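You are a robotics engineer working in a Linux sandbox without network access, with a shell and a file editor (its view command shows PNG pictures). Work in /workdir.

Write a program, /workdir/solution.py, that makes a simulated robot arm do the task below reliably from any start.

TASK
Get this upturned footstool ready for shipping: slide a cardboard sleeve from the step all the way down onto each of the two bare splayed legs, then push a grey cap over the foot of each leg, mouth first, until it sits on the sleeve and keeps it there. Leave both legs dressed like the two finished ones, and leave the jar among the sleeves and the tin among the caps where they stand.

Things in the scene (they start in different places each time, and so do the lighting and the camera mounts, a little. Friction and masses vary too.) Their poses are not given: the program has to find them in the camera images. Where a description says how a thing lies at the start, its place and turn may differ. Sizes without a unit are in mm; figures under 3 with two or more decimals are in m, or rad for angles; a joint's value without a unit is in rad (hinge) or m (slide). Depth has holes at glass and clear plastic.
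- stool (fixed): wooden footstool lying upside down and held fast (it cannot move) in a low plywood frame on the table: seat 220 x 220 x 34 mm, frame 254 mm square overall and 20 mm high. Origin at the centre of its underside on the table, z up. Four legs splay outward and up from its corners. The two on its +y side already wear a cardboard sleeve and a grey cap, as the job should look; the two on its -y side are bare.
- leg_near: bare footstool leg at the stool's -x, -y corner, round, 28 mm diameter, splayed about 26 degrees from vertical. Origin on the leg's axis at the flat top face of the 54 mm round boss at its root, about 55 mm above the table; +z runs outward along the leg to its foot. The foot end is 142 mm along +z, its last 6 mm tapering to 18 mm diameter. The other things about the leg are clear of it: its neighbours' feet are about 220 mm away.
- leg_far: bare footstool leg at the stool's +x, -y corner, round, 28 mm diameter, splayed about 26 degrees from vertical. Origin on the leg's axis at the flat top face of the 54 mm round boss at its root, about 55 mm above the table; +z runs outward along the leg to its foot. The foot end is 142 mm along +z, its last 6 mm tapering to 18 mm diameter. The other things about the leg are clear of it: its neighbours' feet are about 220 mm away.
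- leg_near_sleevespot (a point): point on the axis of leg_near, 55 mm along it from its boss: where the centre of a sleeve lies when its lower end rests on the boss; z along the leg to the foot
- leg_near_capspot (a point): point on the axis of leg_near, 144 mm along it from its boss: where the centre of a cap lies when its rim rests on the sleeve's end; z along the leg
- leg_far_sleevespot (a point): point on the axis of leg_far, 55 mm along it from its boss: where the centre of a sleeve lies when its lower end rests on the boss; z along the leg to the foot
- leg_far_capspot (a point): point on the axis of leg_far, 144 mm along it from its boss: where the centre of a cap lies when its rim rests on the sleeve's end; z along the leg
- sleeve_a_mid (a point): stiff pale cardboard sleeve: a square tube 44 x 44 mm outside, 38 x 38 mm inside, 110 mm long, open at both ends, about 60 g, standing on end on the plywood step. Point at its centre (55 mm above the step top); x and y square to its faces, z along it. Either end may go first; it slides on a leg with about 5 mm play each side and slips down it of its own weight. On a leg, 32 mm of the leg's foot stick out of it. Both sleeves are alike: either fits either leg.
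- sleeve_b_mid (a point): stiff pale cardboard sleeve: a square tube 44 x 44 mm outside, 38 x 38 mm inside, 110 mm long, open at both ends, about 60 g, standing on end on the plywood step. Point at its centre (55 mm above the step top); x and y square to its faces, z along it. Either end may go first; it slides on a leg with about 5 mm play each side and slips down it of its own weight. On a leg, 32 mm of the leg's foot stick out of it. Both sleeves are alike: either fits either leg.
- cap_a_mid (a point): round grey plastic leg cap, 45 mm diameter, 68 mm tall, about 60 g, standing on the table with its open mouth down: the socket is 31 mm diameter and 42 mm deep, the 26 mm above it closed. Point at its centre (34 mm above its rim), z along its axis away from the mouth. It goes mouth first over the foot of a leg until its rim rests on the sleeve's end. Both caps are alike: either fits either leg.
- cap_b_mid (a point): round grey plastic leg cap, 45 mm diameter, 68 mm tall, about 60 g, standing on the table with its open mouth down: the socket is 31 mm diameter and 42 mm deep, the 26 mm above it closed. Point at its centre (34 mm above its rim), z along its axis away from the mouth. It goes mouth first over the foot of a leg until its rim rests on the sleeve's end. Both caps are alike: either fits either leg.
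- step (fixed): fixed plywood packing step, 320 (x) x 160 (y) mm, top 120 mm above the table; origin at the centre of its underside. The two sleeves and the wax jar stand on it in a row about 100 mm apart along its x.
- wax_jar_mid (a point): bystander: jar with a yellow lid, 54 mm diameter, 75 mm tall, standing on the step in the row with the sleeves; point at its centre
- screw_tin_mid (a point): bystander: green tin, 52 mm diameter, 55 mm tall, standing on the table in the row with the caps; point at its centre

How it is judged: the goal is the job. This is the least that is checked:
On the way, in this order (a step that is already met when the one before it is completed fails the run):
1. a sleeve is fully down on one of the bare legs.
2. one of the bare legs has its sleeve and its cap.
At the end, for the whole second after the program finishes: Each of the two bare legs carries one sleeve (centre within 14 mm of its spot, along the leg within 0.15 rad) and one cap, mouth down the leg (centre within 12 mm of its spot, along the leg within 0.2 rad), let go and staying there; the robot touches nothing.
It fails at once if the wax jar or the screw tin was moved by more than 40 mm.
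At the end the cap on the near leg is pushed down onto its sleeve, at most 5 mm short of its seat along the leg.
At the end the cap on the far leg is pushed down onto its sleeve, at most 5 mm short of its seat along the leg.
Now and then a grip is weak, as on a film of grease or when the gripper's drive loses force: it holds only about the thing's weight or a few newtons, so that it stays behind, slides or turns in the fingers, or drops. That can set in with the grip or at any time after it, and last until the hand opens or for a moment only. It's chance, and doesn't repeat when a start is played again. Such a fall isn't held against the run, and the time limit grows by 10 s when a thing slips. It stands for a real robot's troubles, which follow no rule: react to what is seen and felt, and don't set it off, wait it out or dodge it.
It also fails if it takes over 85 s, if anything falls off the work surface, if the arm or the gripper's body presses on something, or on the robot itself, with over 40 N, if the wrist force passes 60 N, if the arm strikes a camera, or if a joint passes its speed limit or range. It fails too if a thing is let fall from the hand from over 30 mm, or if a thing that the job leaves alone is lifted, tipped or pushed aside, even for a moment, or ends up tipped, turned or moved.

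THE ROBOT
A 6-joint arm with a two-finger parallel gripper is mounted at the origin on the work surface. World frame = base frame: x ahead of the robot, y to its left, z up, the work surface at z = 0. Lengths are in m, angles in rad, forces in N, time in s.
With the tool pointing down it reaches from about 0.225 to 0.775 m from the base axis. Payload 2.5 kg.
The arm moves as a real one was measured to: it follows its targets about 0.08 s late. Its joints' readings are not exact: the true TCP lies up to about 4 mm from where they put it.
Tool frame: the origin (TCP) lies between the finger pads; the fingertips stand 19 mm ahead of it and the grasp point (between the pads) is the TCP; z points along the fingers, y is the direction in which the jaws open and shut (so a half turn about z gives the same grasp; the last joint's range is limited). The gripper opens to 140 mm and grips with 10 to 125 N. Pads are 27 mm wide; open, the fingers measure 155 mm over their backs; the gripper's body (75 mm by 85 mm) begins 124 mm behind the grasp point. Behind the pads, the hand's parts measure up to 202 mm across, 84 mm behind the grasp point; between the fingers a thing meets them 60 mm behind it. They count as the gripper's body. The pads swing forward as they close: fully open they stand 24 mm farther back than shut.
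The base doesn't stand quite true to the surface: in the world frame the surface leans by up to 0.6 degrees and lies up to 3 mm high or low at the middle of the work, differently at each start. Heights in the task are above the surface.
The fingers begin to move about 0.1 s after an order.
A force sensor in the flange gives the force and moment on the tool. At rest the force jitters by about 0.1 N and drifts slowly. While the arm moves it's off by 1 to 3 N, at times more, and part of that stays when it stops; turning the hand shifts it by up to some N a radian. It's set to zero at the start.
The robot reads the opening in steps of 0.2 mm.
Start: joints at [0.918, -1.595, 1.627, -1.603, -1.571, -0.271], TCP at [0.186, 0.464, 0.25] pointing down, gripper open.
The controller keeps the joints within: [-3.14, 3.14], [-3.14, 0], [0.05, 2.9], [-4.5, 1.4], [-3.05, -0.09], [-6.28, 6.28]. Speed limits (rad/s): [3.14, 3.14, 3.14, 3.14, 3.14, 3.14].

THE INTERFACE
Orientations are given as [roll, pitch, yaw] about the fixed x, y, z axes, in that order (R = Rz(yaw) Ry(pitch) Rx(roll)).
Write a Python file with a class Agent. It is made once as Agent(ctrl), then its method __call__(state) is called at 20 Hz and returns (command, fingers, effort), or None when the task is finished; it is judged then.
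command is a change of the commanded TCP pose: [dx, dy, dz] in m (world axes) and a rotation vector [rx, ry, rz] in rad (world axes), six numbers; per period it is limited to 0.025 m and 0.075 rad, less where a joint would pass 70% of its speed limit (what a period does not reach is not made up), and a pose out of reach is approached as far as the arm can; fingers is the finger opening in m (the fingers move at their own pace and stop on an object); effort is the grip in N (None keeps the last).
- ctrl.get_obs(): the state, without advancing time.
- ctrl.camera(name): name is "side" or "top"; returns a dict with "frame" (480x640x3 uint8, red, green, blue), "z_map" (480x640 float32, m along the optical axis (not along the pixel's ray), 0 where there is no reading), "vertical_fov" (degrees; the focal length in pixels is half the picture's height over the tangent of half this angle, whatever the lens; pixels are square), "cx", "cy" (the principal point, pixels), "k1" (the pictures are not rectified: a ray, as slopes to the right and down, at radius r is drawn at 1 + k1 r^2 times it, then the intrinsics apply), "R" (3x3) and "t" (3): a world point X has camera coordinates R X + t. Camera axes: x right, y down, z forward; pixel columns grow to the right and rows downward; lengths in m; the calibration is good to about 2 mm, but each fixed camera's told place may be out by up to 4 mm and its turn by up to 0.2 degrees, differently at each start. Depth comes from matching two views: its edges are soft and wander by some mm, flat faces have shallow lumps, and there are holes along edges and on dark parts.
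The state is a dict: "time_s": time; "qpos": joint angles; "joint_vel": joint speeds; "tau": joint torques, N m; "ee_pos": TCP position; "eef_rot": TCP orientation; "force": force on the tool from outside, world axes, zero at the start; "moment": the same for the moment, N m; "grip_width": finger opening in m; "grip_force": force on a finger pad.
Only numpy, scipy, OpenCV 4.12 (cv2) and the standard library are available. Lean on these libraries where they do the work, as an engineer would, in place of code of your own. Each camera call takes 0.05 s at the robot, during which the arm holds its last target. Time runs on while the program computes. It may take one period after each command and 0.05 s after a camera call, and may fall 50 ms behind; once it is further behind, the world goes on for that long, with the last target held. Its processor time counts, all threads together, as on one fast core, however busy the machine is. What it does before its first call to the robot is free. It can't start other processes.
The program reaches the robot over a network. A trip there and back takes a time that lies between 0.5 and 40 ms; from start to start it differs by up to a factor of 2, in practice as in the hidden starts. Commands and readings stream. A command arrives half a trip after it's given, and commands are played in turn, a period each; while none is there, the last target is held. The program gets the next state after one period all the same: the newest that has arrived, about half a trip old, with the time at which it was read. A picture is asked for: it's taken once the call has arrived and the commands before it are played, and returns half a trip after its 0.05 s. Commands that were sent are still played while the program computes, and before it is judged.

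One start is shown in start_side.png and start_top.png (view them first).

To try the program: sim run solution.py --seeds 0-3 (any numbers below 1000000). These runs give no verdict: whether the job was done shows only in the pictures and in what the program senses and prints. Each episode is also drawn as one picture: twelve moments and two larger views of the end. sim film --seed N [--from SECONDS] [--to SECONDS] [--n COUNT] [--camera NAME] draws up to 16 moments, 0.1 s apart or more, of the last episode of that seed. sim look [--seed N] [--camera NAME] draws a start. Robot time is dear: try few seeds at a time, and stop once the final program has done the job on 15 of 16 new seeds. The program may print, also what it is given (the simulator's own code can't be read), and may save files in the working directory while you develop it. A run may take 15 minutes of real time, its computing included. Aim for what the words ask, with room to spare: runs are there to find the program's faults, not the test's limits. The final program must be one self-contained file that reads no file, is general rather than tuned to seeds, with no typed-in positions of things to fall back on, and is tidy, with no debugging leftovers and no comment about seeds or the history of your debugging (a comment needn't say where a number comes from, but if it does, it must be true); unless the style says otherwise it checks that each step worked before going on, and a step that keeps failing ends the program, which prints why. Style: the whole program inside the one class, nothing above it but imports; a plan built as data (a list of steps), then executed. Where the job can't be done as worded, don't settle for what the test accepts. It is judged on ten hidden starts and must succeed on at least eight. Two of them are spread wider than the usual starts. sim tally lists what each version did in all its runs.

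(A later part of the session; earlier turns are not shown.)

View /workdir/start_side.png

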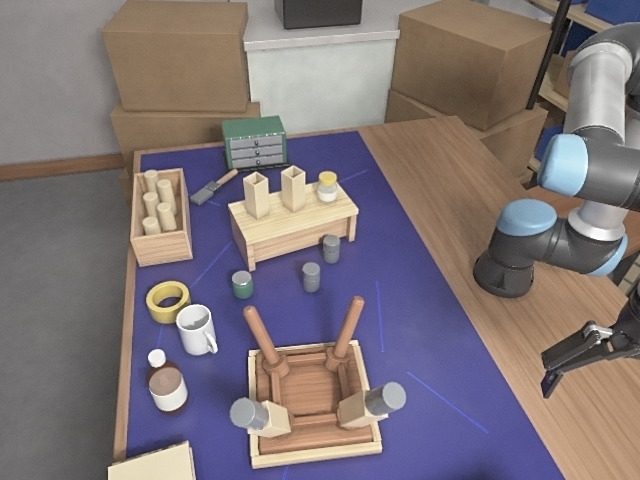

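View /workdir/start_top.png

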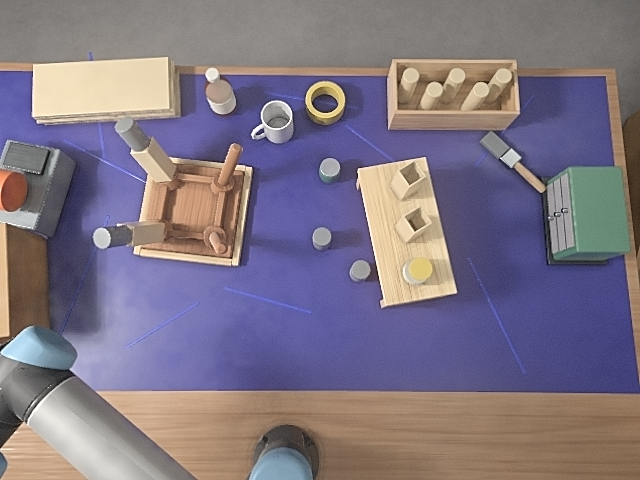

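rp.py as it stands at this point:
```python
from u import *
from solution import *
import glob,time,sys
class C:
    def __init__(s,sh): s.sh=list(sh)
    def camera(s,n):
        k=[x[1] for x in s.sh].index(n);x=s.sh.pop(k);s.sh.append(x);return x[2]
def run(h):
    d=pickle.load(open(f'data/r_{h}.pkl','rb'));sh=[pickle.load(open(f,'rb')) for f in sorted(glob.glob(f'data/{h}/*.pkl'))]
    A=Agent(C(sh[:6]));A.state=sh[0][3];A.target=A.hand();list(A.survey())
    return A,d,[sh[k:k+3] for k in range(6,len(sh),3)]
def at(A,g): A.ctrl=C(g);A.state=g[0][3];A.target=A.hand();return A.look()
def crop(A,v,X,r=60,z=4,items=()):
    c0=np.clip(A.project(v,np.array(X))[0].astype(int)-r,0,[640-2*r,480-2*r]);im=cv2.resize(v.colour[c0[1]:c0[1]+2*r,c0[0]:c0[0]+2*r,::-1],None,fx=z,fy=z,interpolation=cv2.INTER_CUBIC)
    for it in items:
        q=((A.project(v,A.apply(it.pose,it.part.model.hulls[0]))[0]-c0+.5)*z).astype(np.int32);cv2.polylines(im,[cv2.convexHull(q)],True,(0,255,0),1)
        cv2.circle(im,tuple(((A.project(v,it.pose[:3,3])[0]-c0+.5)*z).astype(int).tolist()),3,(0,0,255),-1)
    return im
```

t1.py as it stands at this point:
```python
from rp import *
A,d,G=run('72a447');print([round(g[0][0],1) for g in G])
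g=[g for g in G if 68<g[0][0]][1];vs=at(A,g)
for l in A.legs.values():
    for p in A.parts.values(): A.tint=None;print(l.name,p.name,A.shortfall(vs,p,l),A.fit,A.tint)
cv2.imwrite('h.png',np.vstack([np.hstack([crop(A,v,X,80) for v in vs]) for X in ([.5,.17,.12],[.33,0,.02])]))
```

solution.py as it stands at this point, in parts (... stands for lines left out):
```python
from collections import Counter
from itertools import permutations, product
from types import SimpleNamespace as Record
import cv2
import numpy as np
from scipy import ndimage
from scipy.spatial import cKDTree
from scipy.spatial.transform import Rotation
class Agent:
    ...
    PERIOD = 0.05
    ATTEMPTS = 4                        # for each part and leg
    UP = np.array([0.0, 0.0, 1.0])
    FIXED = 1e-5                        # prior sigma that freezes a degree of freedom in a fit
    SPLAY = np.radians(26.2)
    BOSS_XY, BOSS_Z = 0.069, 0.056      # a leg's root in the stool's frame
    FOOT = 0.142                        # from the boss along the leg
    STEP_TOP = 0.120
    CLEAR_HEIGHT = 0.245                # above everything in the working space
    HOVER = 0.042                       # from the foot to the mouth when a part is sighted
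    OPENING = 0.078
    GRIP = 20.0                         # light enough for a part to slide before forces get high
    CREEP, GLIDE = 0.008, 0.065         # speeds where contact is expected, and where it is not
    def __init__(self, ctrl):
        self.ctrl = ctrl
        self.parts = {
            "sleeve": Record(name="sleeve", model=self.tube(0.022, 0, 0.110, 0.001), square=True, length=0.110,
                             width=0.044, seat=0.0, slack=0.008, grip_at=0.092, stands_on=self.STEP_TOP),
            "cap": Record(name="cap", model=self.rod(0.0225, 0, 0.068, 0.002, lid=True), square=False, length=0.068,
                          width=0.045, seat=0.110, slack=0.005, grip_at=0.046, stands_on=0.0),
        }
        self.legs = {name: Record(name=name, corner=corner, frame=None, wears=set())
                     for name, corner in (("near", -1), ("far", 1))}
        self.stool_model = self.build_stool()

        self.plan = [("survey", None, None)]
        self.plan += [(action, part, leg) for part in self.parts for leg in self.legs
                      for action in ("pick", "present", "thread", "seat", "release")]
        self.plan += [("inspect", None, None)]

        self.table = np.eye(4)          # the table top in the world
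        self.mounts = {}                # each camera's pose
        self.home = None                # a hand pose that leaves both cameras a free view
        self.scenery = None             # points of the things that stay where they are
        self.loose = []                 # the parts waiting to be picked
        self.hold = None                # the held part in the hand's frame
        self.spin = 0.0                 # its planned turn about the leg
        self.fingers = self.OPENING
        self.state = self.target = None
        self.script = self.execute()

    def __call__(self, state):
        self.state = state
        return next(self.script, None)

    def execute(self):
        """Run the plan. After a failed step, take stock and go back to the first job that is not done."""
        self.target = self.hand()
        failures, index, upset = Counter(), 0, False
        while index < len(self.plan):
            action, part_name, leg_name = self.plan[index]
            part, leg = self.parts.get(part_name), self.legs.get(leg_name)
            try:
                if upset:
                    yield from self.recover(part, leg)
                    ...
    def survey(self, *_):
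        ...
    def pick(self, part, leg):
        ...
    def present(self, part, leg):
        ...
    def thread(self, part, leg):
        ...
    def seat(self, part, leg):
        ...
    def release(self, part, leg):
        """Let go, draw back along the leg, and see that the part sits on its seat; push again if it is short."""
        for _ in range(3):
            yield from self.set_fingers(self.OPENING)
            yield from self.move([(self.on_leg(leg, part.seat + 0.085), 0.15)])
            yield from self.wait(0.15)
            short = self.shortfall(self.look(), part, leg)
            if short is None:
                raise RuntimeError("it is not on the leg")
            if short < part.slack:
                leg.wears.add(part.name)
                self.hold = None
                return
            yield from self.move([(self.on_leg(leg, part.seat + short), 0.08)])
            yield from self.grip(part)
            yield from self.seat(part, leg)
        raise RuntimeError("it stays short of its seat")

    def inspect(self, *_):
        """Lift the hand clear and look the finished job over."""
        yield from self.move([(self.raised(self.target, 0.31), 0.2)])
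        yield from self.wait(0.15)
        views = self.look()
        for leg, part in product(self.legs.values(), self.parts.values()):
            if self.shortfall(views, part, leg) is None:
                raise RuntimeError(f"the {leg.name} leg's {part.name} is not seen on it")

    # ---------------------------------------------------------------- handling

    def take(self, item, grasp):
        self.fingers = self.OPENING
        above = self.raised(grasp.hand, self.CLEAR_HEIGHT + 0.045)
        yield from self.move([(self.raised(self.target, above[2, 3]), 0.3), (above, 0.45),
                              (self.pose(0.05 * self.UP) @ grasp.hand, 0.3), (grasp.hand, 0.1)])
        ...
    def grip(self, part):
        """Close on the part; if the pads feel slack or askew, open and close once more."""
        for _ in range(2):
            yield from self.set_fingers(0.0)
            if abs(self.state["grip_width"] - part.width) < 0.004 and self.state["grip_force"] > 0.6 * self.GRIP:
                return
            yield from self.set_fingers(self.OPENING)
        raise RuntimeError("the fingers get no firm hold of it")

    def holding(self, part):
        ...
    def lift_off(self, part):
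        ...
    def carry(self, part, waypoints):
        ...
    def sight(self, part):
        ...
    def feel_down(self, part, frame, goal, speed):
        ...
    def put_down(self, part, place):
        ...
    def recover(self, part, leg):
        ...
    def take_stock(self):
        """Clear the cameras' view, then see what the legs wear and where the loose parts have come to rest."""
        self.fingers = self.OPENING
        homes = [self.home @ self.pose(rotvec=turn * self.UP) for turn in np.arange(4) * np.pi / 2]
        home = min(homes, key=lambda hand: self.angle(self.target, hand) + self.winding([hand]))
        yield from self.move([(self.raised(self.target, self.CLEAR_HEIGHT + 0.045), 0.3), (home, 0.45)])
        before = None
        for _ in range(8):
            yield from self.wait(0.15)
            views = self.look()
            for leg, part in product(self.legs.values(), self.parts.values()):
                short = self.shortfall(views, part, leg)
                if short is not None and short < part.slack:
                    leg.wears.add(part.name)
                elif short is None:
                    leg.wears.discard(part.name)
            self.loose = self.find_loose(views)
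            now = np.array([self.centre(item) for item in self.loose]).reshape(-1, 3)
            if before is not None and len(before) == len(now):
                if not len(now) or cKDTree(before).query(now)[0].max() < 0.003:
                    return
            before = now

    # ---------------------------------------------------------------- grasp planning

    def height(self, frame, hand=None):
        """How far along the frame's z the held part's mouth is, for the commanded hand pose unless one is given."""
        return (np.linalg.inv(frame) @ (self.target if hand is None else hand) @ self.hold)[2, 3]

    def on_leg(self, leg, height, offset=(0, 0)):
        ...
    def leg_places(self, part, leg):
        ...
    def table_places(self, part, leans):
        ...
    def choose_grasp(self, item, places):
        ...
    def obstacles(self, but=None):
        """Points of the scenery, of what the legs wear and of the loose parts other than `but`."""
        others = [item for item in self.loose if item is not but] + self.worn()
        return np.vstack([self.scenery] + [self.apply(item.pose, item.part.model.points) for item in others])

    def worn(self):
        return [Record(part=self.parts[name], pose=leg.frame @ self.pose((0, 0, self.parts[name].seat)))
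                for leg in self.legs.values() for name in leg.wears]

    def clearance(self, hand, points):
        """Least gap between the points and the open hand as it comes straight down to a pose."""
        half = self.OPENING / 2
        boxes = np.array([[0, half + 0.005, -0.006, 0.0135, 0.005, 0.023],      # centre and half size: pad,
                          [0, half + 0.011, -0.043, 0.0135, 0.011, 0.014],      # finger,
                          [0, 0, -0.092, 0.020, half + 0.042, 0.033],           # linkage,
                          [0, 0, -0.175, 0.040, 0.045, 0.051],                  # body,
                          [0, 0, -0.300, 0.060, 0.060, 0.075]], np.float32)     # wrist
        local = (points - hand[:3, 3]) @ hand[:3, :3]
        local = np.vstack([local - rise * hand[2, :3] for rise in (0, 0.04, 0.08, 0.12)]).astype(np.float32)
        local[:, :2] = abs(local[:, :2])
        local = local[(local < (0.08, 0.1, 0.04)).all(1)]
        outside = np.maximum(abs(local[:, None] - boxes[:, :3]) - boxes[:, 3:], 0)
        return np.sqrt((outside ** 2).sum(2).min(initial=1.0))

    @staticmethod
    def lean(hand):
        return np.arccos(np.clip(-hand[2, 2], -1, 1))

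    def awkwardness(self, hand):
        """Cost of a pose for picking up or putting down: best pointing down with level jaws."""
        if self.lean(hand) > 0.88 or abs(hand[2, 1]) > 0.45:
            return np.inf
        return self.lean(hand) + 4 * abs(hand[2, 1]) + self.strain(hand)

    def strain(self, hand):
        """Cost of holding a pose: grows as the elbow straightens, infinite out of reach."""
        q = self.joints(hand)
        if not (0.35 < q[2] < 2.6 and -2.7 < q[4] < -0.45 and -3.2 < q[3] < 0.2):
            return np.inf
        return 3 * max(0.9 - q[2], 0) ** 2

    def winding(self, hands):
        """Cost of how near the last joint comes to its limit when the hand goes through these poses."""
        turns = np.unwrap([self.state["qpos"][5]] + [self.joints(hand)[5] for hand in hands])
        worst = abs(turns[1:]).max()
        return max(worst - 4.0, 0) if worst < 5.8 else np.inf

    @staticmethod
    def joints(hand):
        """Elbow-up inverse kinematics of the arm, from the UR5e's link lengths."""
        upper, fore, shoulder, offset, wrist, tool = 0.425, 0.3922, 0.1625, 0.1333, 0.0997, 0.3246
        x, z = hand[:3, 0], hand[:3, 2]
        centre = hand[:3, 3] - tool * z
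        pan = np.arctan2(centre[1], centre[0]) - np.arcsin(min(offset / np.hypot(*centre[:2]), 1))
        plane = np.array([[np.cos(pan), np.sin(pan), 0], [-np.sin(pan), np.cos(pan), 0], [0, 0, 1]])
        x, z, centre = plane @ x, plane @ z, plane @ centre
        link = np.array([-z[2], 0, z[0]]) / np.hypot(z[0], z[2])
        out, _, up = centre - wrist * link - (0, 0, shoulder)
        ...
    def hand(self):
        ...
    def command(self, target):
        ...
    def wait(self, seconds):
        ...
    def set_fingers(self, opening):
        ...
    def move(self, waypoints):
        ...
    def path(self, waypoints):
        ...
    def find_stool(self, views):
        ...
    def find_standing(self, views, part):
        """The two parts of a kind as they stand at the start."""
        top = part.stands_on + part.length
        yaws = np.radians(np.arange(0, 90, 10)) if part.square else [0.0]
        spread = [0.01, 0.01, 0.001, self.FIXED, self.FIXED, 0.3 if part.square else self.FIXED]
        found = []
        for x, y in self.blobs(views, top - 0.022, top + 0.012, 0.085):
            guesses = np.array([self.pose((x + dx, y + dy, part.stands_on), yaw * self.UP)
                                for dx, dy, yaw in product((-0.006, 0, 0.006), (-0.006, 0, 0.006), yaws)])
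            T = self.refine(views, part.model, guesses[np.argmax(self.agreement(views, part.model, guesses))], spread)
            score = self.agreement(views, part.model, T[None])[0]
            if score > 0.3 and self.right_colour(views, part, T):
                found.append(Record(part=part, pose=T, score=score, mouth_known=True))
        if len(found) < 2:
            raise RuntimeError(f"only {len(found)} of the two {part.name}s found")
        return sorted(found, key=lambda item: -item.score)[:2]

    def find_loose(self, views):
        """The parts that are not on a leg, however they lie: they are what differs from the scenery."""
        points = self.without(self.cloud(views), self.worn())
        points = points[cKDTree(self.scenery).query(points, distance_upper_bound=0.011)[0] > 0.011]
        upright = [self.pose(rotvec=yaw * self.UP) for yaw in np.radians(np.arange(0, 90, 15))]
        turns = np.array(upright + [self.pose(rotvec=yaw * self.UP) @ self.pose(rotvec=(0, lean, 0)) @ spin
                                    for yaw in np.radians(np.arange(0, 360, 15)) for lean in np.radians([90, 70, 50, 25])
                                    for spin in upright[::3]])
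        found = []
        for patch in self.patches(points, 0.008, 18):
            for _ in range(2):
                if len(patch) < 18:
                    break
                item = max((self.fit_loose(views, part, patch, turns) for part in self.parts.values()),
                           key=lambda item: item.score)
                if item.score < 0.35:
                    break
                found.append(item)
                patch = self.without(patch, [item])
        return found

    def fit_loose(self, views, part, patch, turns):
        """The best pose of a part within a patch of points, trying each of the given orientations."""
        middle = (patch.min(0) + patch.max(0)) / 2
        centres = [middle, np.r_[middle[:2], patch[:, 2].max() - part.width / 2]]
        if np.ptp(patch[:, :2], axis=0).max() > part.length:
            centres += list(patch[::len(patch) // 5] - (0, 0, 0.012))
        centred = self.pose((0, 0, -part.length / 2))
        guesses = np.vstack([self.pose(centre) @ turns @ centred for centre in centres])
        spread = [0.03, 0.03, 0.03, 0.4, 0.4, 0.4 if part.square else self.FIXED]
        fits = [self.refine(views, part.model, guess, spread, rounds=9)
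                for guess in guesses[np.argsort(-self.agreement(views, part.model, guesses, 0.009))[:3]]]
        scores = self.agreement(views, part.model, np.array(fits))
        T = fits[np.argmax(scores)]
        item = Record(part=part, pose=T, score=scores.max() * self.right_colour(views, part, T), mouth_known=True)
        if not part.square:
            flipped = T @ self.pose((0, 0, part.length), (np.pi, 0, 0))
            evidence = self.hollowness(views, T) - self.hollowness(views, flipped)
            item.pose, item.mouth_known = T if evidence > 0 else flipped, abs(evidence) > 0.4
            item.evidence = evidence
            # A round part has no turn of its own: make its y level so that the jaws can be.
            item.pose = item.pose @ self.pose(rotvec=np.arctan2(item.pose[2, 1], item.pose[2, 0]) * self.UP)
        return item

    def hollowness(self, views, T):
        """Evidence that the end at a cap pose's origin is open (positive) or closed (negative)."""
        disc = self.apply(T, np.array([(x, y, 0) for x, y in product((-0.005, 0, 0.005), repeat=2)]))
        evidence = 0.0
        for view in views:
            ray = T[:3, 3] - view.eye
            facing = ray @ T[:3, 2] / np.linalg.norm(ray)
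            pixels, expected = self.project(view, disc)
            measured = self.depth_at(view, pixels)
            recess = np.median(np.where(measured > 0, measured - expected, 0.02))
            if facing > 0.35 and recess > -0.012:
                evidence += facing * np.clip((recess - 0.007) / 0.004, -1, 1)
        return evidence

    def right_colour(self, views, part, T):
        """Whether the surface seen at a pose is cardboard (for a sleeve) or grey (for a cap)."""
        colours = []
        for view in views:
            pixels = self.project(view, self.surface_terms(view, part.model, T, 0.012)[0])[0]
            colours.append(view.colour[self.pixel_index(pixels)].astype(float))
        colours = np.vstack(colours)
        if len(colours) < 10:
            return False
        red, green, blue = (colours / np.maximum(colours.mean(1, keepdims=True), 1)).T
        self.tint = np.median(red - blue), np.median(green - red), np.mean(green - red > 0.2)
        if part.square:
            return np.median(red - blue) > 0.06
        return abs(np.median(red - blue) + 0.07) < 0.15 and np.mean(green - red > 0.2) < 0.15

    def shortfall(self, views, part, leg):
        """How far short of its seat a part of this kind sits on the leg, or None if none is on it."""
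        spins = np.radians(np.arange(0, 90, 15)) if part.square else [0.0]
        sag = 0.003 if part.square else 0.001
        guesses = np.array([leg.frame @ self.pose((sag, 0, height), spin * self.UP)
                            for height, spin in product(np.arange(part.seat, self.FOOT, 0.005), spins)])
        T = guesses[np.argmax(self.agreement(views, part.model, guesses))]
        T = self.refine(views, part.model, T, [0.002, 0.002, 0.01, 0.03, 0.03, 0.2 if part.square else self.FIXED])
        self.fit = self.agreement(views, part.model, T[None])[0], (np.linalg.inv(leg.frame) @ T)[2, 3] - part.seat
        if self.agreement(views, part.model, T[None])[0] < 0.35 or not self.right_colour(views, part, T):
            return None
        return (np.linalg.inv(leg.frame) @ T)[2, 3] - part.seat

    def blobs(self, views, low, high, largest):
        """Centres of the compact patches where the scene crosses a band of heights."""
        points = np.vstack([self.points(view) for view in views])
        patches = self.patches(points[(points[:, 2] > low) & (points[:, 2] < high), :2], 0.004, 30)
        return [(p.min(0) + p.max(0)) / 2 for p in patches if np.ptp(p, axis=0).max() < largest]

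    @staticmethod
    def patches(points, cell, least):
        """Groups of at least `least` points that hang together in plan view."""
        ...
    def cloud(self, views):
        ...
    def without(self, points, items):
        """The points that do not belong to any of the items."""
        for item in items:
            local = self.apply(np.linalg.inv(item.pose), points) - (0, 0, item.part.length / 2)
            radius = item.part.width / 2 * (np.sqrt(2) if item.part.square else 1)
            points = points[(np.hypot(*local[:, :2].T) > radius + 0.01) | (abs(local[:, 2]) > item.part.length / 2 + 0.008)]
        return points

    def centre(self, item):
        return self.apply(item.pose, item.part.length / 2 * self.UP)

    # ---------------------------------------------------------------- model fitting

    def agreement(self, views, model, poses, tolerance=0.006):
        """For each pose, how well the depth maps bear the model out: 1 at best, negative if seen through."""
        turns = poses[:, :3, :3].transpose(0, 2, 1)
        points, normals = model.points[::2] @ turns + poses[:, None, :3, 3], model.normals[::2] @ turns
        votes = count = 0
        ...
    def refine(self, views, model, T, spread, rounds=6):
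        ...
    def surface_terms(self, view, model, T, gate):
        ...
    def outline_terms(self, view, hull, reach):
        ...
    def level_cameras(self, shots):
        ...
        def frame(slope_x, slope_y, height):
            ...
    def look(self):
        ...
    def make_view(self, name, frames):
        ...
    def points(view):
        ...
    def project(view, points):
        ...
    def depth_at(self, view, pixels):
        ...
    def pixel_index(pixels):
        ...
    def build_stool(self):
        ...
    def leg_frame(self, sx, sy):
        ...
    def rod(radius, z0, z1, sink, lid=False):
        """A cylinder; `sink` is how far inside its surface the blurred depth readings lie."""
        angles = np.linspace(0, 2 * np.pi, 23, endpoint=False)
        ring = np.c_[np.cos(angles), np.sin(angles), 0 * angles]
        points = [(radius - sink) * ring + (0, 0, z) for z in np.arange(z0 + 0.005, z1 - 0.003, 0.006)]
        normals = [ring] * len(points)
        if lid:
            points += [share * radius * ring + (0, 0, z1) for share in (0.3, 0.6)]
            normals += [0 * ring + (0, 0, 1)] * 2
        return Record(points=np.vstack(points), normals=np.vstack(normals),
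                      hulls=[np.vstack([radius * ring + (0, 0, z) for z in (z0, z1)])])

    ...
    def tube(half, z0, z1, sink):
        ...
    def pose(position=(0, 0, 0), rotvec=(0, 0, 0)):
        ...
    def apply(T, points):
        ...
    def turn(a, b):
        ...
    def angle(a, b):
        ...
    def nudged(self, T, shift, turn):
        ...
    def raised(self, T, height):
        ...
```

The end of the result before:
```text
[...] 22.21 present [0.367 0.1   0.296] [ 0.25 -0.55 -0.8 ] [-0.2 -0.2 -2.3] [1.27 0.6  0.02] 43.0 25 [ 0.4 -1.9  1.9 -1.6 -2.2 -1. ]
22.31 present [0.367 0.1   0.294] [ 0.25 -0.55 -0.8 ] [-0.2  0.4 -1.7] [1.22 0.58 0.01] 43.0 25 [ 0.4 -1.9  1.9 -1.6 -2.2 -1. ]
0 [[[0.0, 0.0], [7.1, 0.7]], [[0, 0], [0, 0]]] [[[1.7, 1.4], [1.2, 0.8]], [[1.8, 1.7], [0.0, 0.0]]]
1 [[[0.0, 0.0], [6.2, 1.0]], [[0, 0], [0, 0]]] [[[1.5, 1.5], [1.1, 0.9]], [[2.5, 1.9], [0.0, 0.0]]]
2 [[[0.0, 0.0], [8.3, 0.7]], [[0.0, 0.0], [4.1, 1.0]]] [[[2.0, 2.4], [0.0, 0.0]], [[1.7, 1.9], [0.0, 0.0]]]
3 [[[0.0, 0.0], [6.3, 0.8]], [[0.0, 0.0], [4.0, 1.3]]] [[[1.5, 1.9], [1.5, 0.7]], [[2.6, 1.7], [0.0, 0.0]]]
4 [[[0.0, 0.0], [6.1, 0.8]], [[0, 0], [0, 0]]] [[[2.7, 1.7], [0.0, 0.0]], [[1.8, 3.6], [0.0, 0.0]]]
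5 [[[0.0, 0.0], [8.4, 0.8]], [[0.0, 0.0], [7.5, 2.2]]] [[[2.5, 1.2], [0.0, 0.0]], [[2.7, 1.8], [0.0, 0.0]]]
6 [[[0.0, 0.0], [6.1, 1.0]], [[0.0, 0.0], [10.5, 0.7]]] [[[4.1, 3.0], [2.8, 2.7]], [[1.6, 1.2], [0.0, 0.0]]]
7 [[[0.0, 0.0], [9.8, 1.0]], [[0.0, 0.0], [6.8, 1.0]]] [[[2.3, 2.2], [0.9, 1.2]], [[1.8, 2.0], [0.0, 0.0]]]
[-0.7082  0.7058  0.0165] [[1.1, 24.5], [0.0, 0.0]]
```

```bash
cd /workdir; python3 - <<'E'
s=open('solution.py').read()
def rep(a,b,new):
    global s
    i=s.index(a);j=s.index(b,i);s=s[:i]+new+s[j:]
s=s.replace("0.6 * self.GRIP","0.75 * self.GRIP")
s=s.replace("wears=set())","wears={})").replace("        self.loose = []                 # the parts waiting to be picked\n","        self.loose = []                 # the parts waiting to be picked\n        self.litter = np.empty((0, 3))  # points of things that have turned up and are not parts\n")
s=s.replace("leg.wears.add(part.name)\n                self.hold = None","leg.wears[part.name] = short\n                self.hold = None")
s=s.replace("        self.legs = {name:","        # wears: the parts on the leg, each with how far short of its seat it sits\n        self.legs = {name:")
rep("    def inspect(","    # ---------------------------------------------------------------- handling",'''    def inspect(self, *_):
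        """Lift the hand clear and look the finished job over."""
        yield from self.move([(self.raised(self.target, 0.31), 0.2)])
        yield from self.wait(0.15)
        views = self.look()
        for leg, part in product(self.legs.values(), self.parts.values()):
            short = self.shortfall(views, part, leg)
            if short is None or short > part.slack:
                raise RuntimeError(f"the {leg.name} leg's {part.name} is not seen on its seat")

''')
s=s.replace('''        self.hold = None
        yield from self.take_stock()

''','''        self.hold = None
        yield from self.take_stock()
        for leg, part in product(self.legs.values(), self.parts.values()):
            if leg.wears.get(part.name, 0) > part.slack:
                yield from self.push_home(part, leg)

    def push_home(self, part, leg):
        """Grasp a part that has stuck part way down a leg and seat it."""
        item = self.worn_item(part, leg)
        del leg.wears[part.name]
        grasp = self.choose_grasp(item, self.leg_places(part, leg)[::2])
        if not grasp:
            raise RuntimeError(f"a {part.name} is stuck on the {leg.name} leg, out of the hand's reach")
        yield from self.take(item, grasp)
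        held = np.linalg.inv(leg.frame) @ self.target @ self.hold
        self.spin = np.arctan2(held[1, 0], held[0, 0])
        yield from self.seat(part, leg)
        yield from self.release(part, leg)

''')
rep("        before = None\n        for _ in range(8):","    # ---------------------------------------------------------------- grasp planning",'''        yield from self.wait(0.15)
        for _ in range(6):
            views = self.look()
            for leg in self.legs.values():
                shortfalls = {name: self.shortfall(views, part, leg) for name, part in self.parts.items()}
                leg.wears = {name: short for name, short in shortfalls.items() if short is not None}
            self.loose, self.litter = self.find_loose(views)
            yield from self.wait(0.1)
            views = self.look()
            if all(self.at_rest(views, item) for item in self.loose):
                return
        raise RuntimeError("a dropped part does not come to rest")

''')
rep("        return np.vstack([self.scenery] +","    def clearance(",'''        return np.vstack([self.scenery, self.litter] + [self.apply(item.pose, item.part.model.points) for item in others])

    def worn(self):
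        return [self.worn_item(self.parts[name], leg) for leg in self.legs.values() for name in leg.wears]

    def worn_item(self, part, leg):
        return Record(part=part, pose=leg.frame @ self.pose((0, 0, part.seat + leg.wears[part.name])))

''')
s=s.replace('''        """The parts that are not on a leg, however they lie: they are what differs from the scenery."""
        points = self.without(self.cloud(views), self.worn())
''','''        """The parts that are not on a leg, however they lie, and the other points that differ from the scenery."""
        points = self.without(self.cloud(views), self.worn())
        points = points[abs(points[:, 2] - self.STEP_TOP) > 0.009]
''')
rep("        found = []\n        for patch in self.patches(points, 0.008, 18)","    def fit_loose(",'''        found, litter = [], [np.empty((0, 3))]
        for patch in self.patches(points, 0.008, 18):
            while len(patch) >= 18 and len(found) + len(self.worn()) < 4:
                item = max((self.fit_loose(views, part, patch, turns) for part in self.parts.values()),
                           key=lambda item: item.score)
                rest = self.without(patch, [item])
                if item.score < 0.35 or len(patch) - len(rest) < 15:
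                    break
                found.append(item)
                patch = rest
            litter += [patch] * (len(patch) >= 18)
        return found, np.vstack(litter)

''')
s=s.replace("for patch in self.patches(points, 0.008, 18):","for patch in sorted(self.patches(points, 0.008, 18), key=len, reverse=True):")
s=s.replace("evidence = self.hollowness(views, T) - self.hollowness(views, flipped)","evidence = self.mouth_evidence(views, part, T) - self.mouth_evidence(views, part, flipped)")
rep("    def hollowness(","    def right_colour(",'''    def at_rest(self, views, item):
        again = self.refine(views, item.part.model, item.pose, [0.03, 0.03, 0.03, 0.05, 0.05, 0.05])
        middle = item.part.length / 2 * self.UP
        return (np.linalg.norm(self.apply(again, middle) - self.apply(item.pose, middle)) < 0.004
                and self.agreement(views, item.part.model, again[None])[0] > item.score - 0.2)

    def mouth_evidence(self, views, part, T):
        """How much speaks for a cap's mouth being at the pose's origin: a hollow there, the seam at the socket's end."""
        disc = self.apply(T, np.array([(x, y, 0) for x, y in product((-0.005, 0, 0.005), repeat=2)]))
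        ring = self.circle(36)
        band = self.apply(T, part.width / 2 * ring[:, None] + np.linspace(0.036, 0.048, 13)[:, None] * self.UP)
        evidence = 0.0
        for view in views:
            ray = (T[:3, 3] - view.eye) @ T[:3, :3] / np.linalg.norm(T[:3, 3] - view.eye)
            pixels, expected = self.project(view, disc)
            measured = self.depth_at(view, pixels)
            recess = np.median(np.where(measured > 0, measured - expected, 0.02))
            if ray[2] > 0.4 and recess > -0.012:
                evidence += ray[2] * np.clip((recess - 0.007) / 0.004, -1, 1)
            pixels, expected = self.project(view, band)
            visible = (ring @ ray < -0.45) & (abs(self.depth_at(view, pixels) - expected) < 0.015).all(1)
            if visible.sum() >= 3:
                grey = cv2.remap(view.colour, pixels[visible].astype(np.float32), None, cv2.INTER_LINEAR).mean(2)
                ridge = abs(grey[:, 3:-3] - (grey[:, :-6] + grey[:, 6:]) / 2).mean(0).max()
                evidence += min(ridge / 7, 1.5)
        return evidence

''')
s=s.replace('''        angles = np.linspace(0, 2 * np.pi, 23, endpoint=False)
        ring = np.c_[np.cos(angles), np.sin(angles), 0 * angles]
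''','''        ring = self.circle(23)
''').replace('''    @staticmethod
    def rod(radius''','''    @staticmethod
    def circle(count):
        angles = np.linspace(0, 2 * np.pi, count, endpoint=False)
        return np.c_[np.cos(angles), np.sin(angles), np.zeros(count)]

    def rod(self, radius''')
rep("    def centre(","    # ---------------------------------------------------------------- model fitting","")
rep("    def shortfall(","    def blobs(",'''    def shortfall(self, views, part, leg):
        """How far short of its seat a part of this kind sits on the leg, or None if none is on it."""
        spins, sag = (np.radians(np.arange(0, 90, 15)), 0.003) if part.square else ([0.0], 0.001)
        spread = [0.003, 0.003, 0.01, 0.05, 0.05, 0.2 if part.square else self.FIXED]
        fits = []
        for heights in ([part.seat], np.arange(part.seat + 0.005, self.FOOT, 0.005)):
            guesses = np.array([leg.frame @ self.pose((sag, 0, height), spin * self.UP)
                                for height, spin in product(heights, spins)])
            fits.append(self.refine(views, part.model, guesses[np.argmax(self.agreement(views, part.model, guesses))], spread))
        scores = self.agreement(views, part.model, np.array(fits))
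        T = fits[int(scores[1] > scores[0] + 0.05)]
        self.fit = scores.max(), (np.linalg.inv(leg.frame) @ T)[2, 3] - part.seat
        if scores.max() < 0.35 or not self.right_colour(views, part, T):
            return None
        return (np.linalg.inv(leg.frame) @ T)[2, 3] - part.seat

''')
s=s.replace("-3.2 < q[3] < 0.2","-3.0 < q[3] < -0.3")
open('solution.py','w').write(s)
E
cat > t1.py <<'E'
from rp import *
A,d,G=run(sys.argv[1])
for g in G:
    if g[0][3]['ee_pos'][1]<.4: continue
    vs=at(A,g);t=time.time()
    for l in A.legs.values():
        w={n:A.shortfall(vs,p,l) for n,p in A.parts.items()};l.wears={n:round(float(x),4) for n,x in w.items() if x is not None}
    old=A.loose;A.loose,A.litter=A.find_loose(vs)
    print('%.1f %.2f'%(g[0][0],time.time()-t),[l.wears for l in A.legs.values()],len(A.litter),[bool(A.at_rest(vs,x)) for x in old],[(x.part.name,x.pose[:3,3].round(3).tolist(),x.pose[:3,2].round(2).tolist(),round(float(x.score),2),round(float(getattr(x,'evidence',0)),1)) for x in A.loose])
E
OMP_NUM_THREADS=1 python3 t1.py 72a447
```

```text
8.0 0.47 [{}, {}] 45 [True, False, True, True] [('sleeve', [0.538, -0.369, 0.122], [-0.02, 0.01, 1.0], 0.89, 0.0), ('sleeve', [0.334, 0.035, 0.023], [-0.94, 0.35, 0.01], 0.9, 0.0), ('cap', [0.564, -0.033, -0.0], [-0.0, -0.0, 1.0], 0.91, 2.5), ('cap', [0.462, -0.058, 0.0], [0.02, 0.03, 1.0], 0.89, 2.2)]
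9.1 0.43 [{}, {}] 46 [True, True, True, True] [('sleeve', [0.538, -0.369, 0.122], [-0.02, 0.01, 1.0], 0.94, 0.0), ('sleeve', [0.334, 0.035, 0.023], [-0.94, 0.35, 0.01], 0.9, 0.0), ('cap', [0.462, -0.058, 0.0], [0.01, 0.03, 1.0], 0.9, 2.1), ('cap', [0.563, -0.033, -0.001], [0.01, 0.0, 1.0], 0.91, 2.5)]
10.0 0.46 [{}, {}] 49 [True, True, True, True] [('sleeve', [0.231, 0.073, 0.024], [0.94, -0.35, -0.01], 0.9, 0.0), ('sleeve', [0.538, -0.369, 0.122], [-0.02, 0.01, 1.0], 0.91, 0.0), ('cap', [0.564, -0.033, -0.001], [0.0, -0.01, 1.0], 0.91, 2.5), ('cap', [0.462, -0.058, 0.001], [0.01, 0.03, 1.0], 0.89, 2.2)]
11.1 0.41 [{}, {}] 44 [True, True, True, True] [('sleeve', [0.538, -0.369, 0.122], [-0.02, 0.01, 1.0], 0.89, 0.0), ('sleeve', [0.231, 0.073, 0.024], [0.94, -0.35, -0.01], 0.89, 0.0), ('cap', [0.564, -0.034, -0.001], [0.0, 0.01, 1.0], 0.9, 2.4), ('cap', [0.463, -0.058, 0.0], [0.01, 0.02, 1.0], 0.91, 2.1)]
12.0 0.52 [{}, {}] 234 [True, True, True, True] [('sleeve', [0.538, -0.369, 0.122], [-0.02, 0.01, 1.0], 0.88, 0.0), ('cap', [0.462, -0.059, 0.0], [0.01, 0.03, 1.0], 0.91, 2.2), ('cap', [0.564, -0.033, -0.001], [-0.0, 0.0, 1.0], 0.91, 2.4)]
13.0 0.41 [{}, {}] 56 [True, True, True] [('sleeve', [0.538, -0.369, 0.122], [-0.02, 0.01, 1.0], 0.89, 0.0), ('sleeve', [0.334, 0.035, 0.023], [-0.94, 0.35, 0.01], 0.9, 0.0), ('cap', [0.564, -0.034, -0.001], [-0.0, 0.01, 1.0], 0.93, 2.5), ('cap', [0.463, -0.057, 0.001], [0.01, 0.02, 1.0], 0.92, 2.1)]
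13.9 0.40 [{}, {}] 45 [True, True, True, True] [('sleeve', [0.231, 0.073, 0.024], [0.94, -0.35, -0.01], 0.91, 0.0), ('sleeve', [0.538, -0.369, 0.122], [-0.02, 0.01, 1.0], 0.89, 0.0), ('cap', [0.564, -0.034, -0.0], [0.0, 0.02, 1.0], 0.92, 2.5), ('cap', [0.463, -0.057, 0.0], [0.0, 0.01, 1.0], 0.92, 2.1)]
14.9 0.46 [{}, {}] 50 [True, True, True, True] [('sleeve', [0.538, -0.37, 0.122], [-0.02, 0.02, 1.0], 0.88, 0.0), ('sleeve', [0.334, 0.035, 0.023], [-0.94, 0.35, 0.01], 0.92, 0.0), ('cap', [0.564, -0.033, -0.001], [0.0, -0.0, 1.0], 0.89, 2.5), ('cap', [0.462, -0.059, -0.0], [0.02, 0.03, 1.0], 0.91, 2.1)]
67.5 0.21 [{'sleeve': 0.0015, 'cap': 0.0007}, {'sleeve': 0.0014}] 50 [False, False, False, False] [('cap', [0.312, -0.016, 0.026], [0.71, -0.71, 0.01], 0.72, -1.3)]
68.5 0.20 [{'sleeve': 0.0014, 'cap': 0.0001}, {'sleeve': 0.0013}] 44 [True] [('cap', [0.312, -0.017, 0.024], [0.72, -0.7, -0.01], 0.79, -1.3)]
69.4 0.20 [{'sleeve': 0.0016, 'cap': 0.0003}, {'sleeve': 0.0013}] 51 [True] [('cap', [0.312, -0.017, 0.025], [0.71, -0.71, -0.02], 0.76, 1.3)]
70.4 0.20 [{'sleeve': 0.0013, 'cap': 0.0003}, {'sleeve': 0.0013}] 49 [True] [('cap', [0.311, -0.017, 0.024], [0.71, -0.71, -0.01], 0.77, -1.3)]
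71.4 0.20 [{'sleeve': 0.0015, 'cap': 0.0004}, {'sleeve': 0.0013}] 52 [True] [('cap', [0.311, -0.017, 0.025], [0.71, -0.71, -0.02], 0.78, 1.3)]
72.3 0.20 [{'sleeve': 0.0015, 'cap': 0.0004}, {'sleeve': 0.0013}] 39 [True] [('cap', [0.312, -0.017, 0.025], [0.71, -0.71, -0.01], 0.76, -1.3)]
73.4 0.20 [{'sleeve': 0.0016, 'cap': 0.0003}, {'sleeve': 0.0014}] 40 [True] [('cap', [0.312, -0.017, 0.024], [0.71, -0.71, -0.02], 0.79, -1.3)]
74.4 0.20 [{'sleeve': 0.0014, 'cap': 0.0005}, {'sleeve': 0.0013}] 42 [True] [('cap', [0.311, -0.017, 0.025], [0.71, -0.71, -0.02], 0.78, -1.3)]
76.3 0.20 [{'sleeve': 0.0016, 'cap': 0.0003}, {'sleeve': 0.0014}] 54 [True] [('cap', [0.311, -0.017, 0.025], [0.71, -0.71, -0.02], 0.77, -1.3)]
77.3 0.20 [{'sleeve': 0.0016, 'cap': 0.0004}, {'sleeve': 0.0014}] 56 [True] [('cap', [0.312, -0.017, 0.024], [0.71, -0.71, -0.01], 0.79, -1.4)]
78.3 0.20 [{'sleeve': 0.0014, 'cap': 0.0003}, {'sleeve': 0.0014}] 52 [True] [('cap', [0.311, -0.017, 0.025], [0.71, -0.7, -0.02], 0.8, 1.3)]
79.3 0.19 [{'sleeve': 0.0015, 'cap': 0.0004}, {'sleeve': 0.0013}] 57 [True] [('cap', [0.311, -0.017, 0.025], [0.71, -0.71, -0.02], 0.78, -1.3)]
80.3 0.19 [{'sleeve': 0.0015, 'cap': 0.0003}, {'sleeve': 0.0013}] 48 [True] [('cap', [0.312, -0.017, 0.024], [0.71, -0.71, -0.01], 0.8, -1.3)]
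81.3 0.20 [{'sleeve': 0.0016, 'cap': 0.0004}, {'sleeve': 0.0013}] 56 [True] [('cap', [0.311, -0.017, 0.024], [0.71, -0.7, -0.0], 0.78, -1.3)]
82.3 0.20 [{'sleeve': 0.0014, 'cap': 0.0003}, {'sleeve': 0.0014}] 57 [True] [('cap', [0.312, -0.017, 0.024], [0.71, -0.71, -0.01], 0.77, 1.3)]
83.3 0.20 [{'sleeve': 0.0014, 'cap': 0.0002}, {'sleeve': 0.0013}] 48 [True] [('cap', [0.312, -0.017, 0.024], [0.71, -0.7, -0.01], 0.79, -1.3)]
84.8 0.20 [{'sleeve': 0.0014, 'cap': 0.0003}, {'sleeve': 0.0014}] 51 [True] [('cap', [0.311, -0.017, 0.024], [0.71, -0.71, -0.01], 0.77, -1.3)]
85.8 0.20 [{'sleeve': 0.0015, 'cap': 0.0002}, {'sleeve': 0.0012}] 53 [True] [('cap', [0.312, -0.017, 0.024], [0.7, -0.71, -0.01], 0.77, -1.3)]
```

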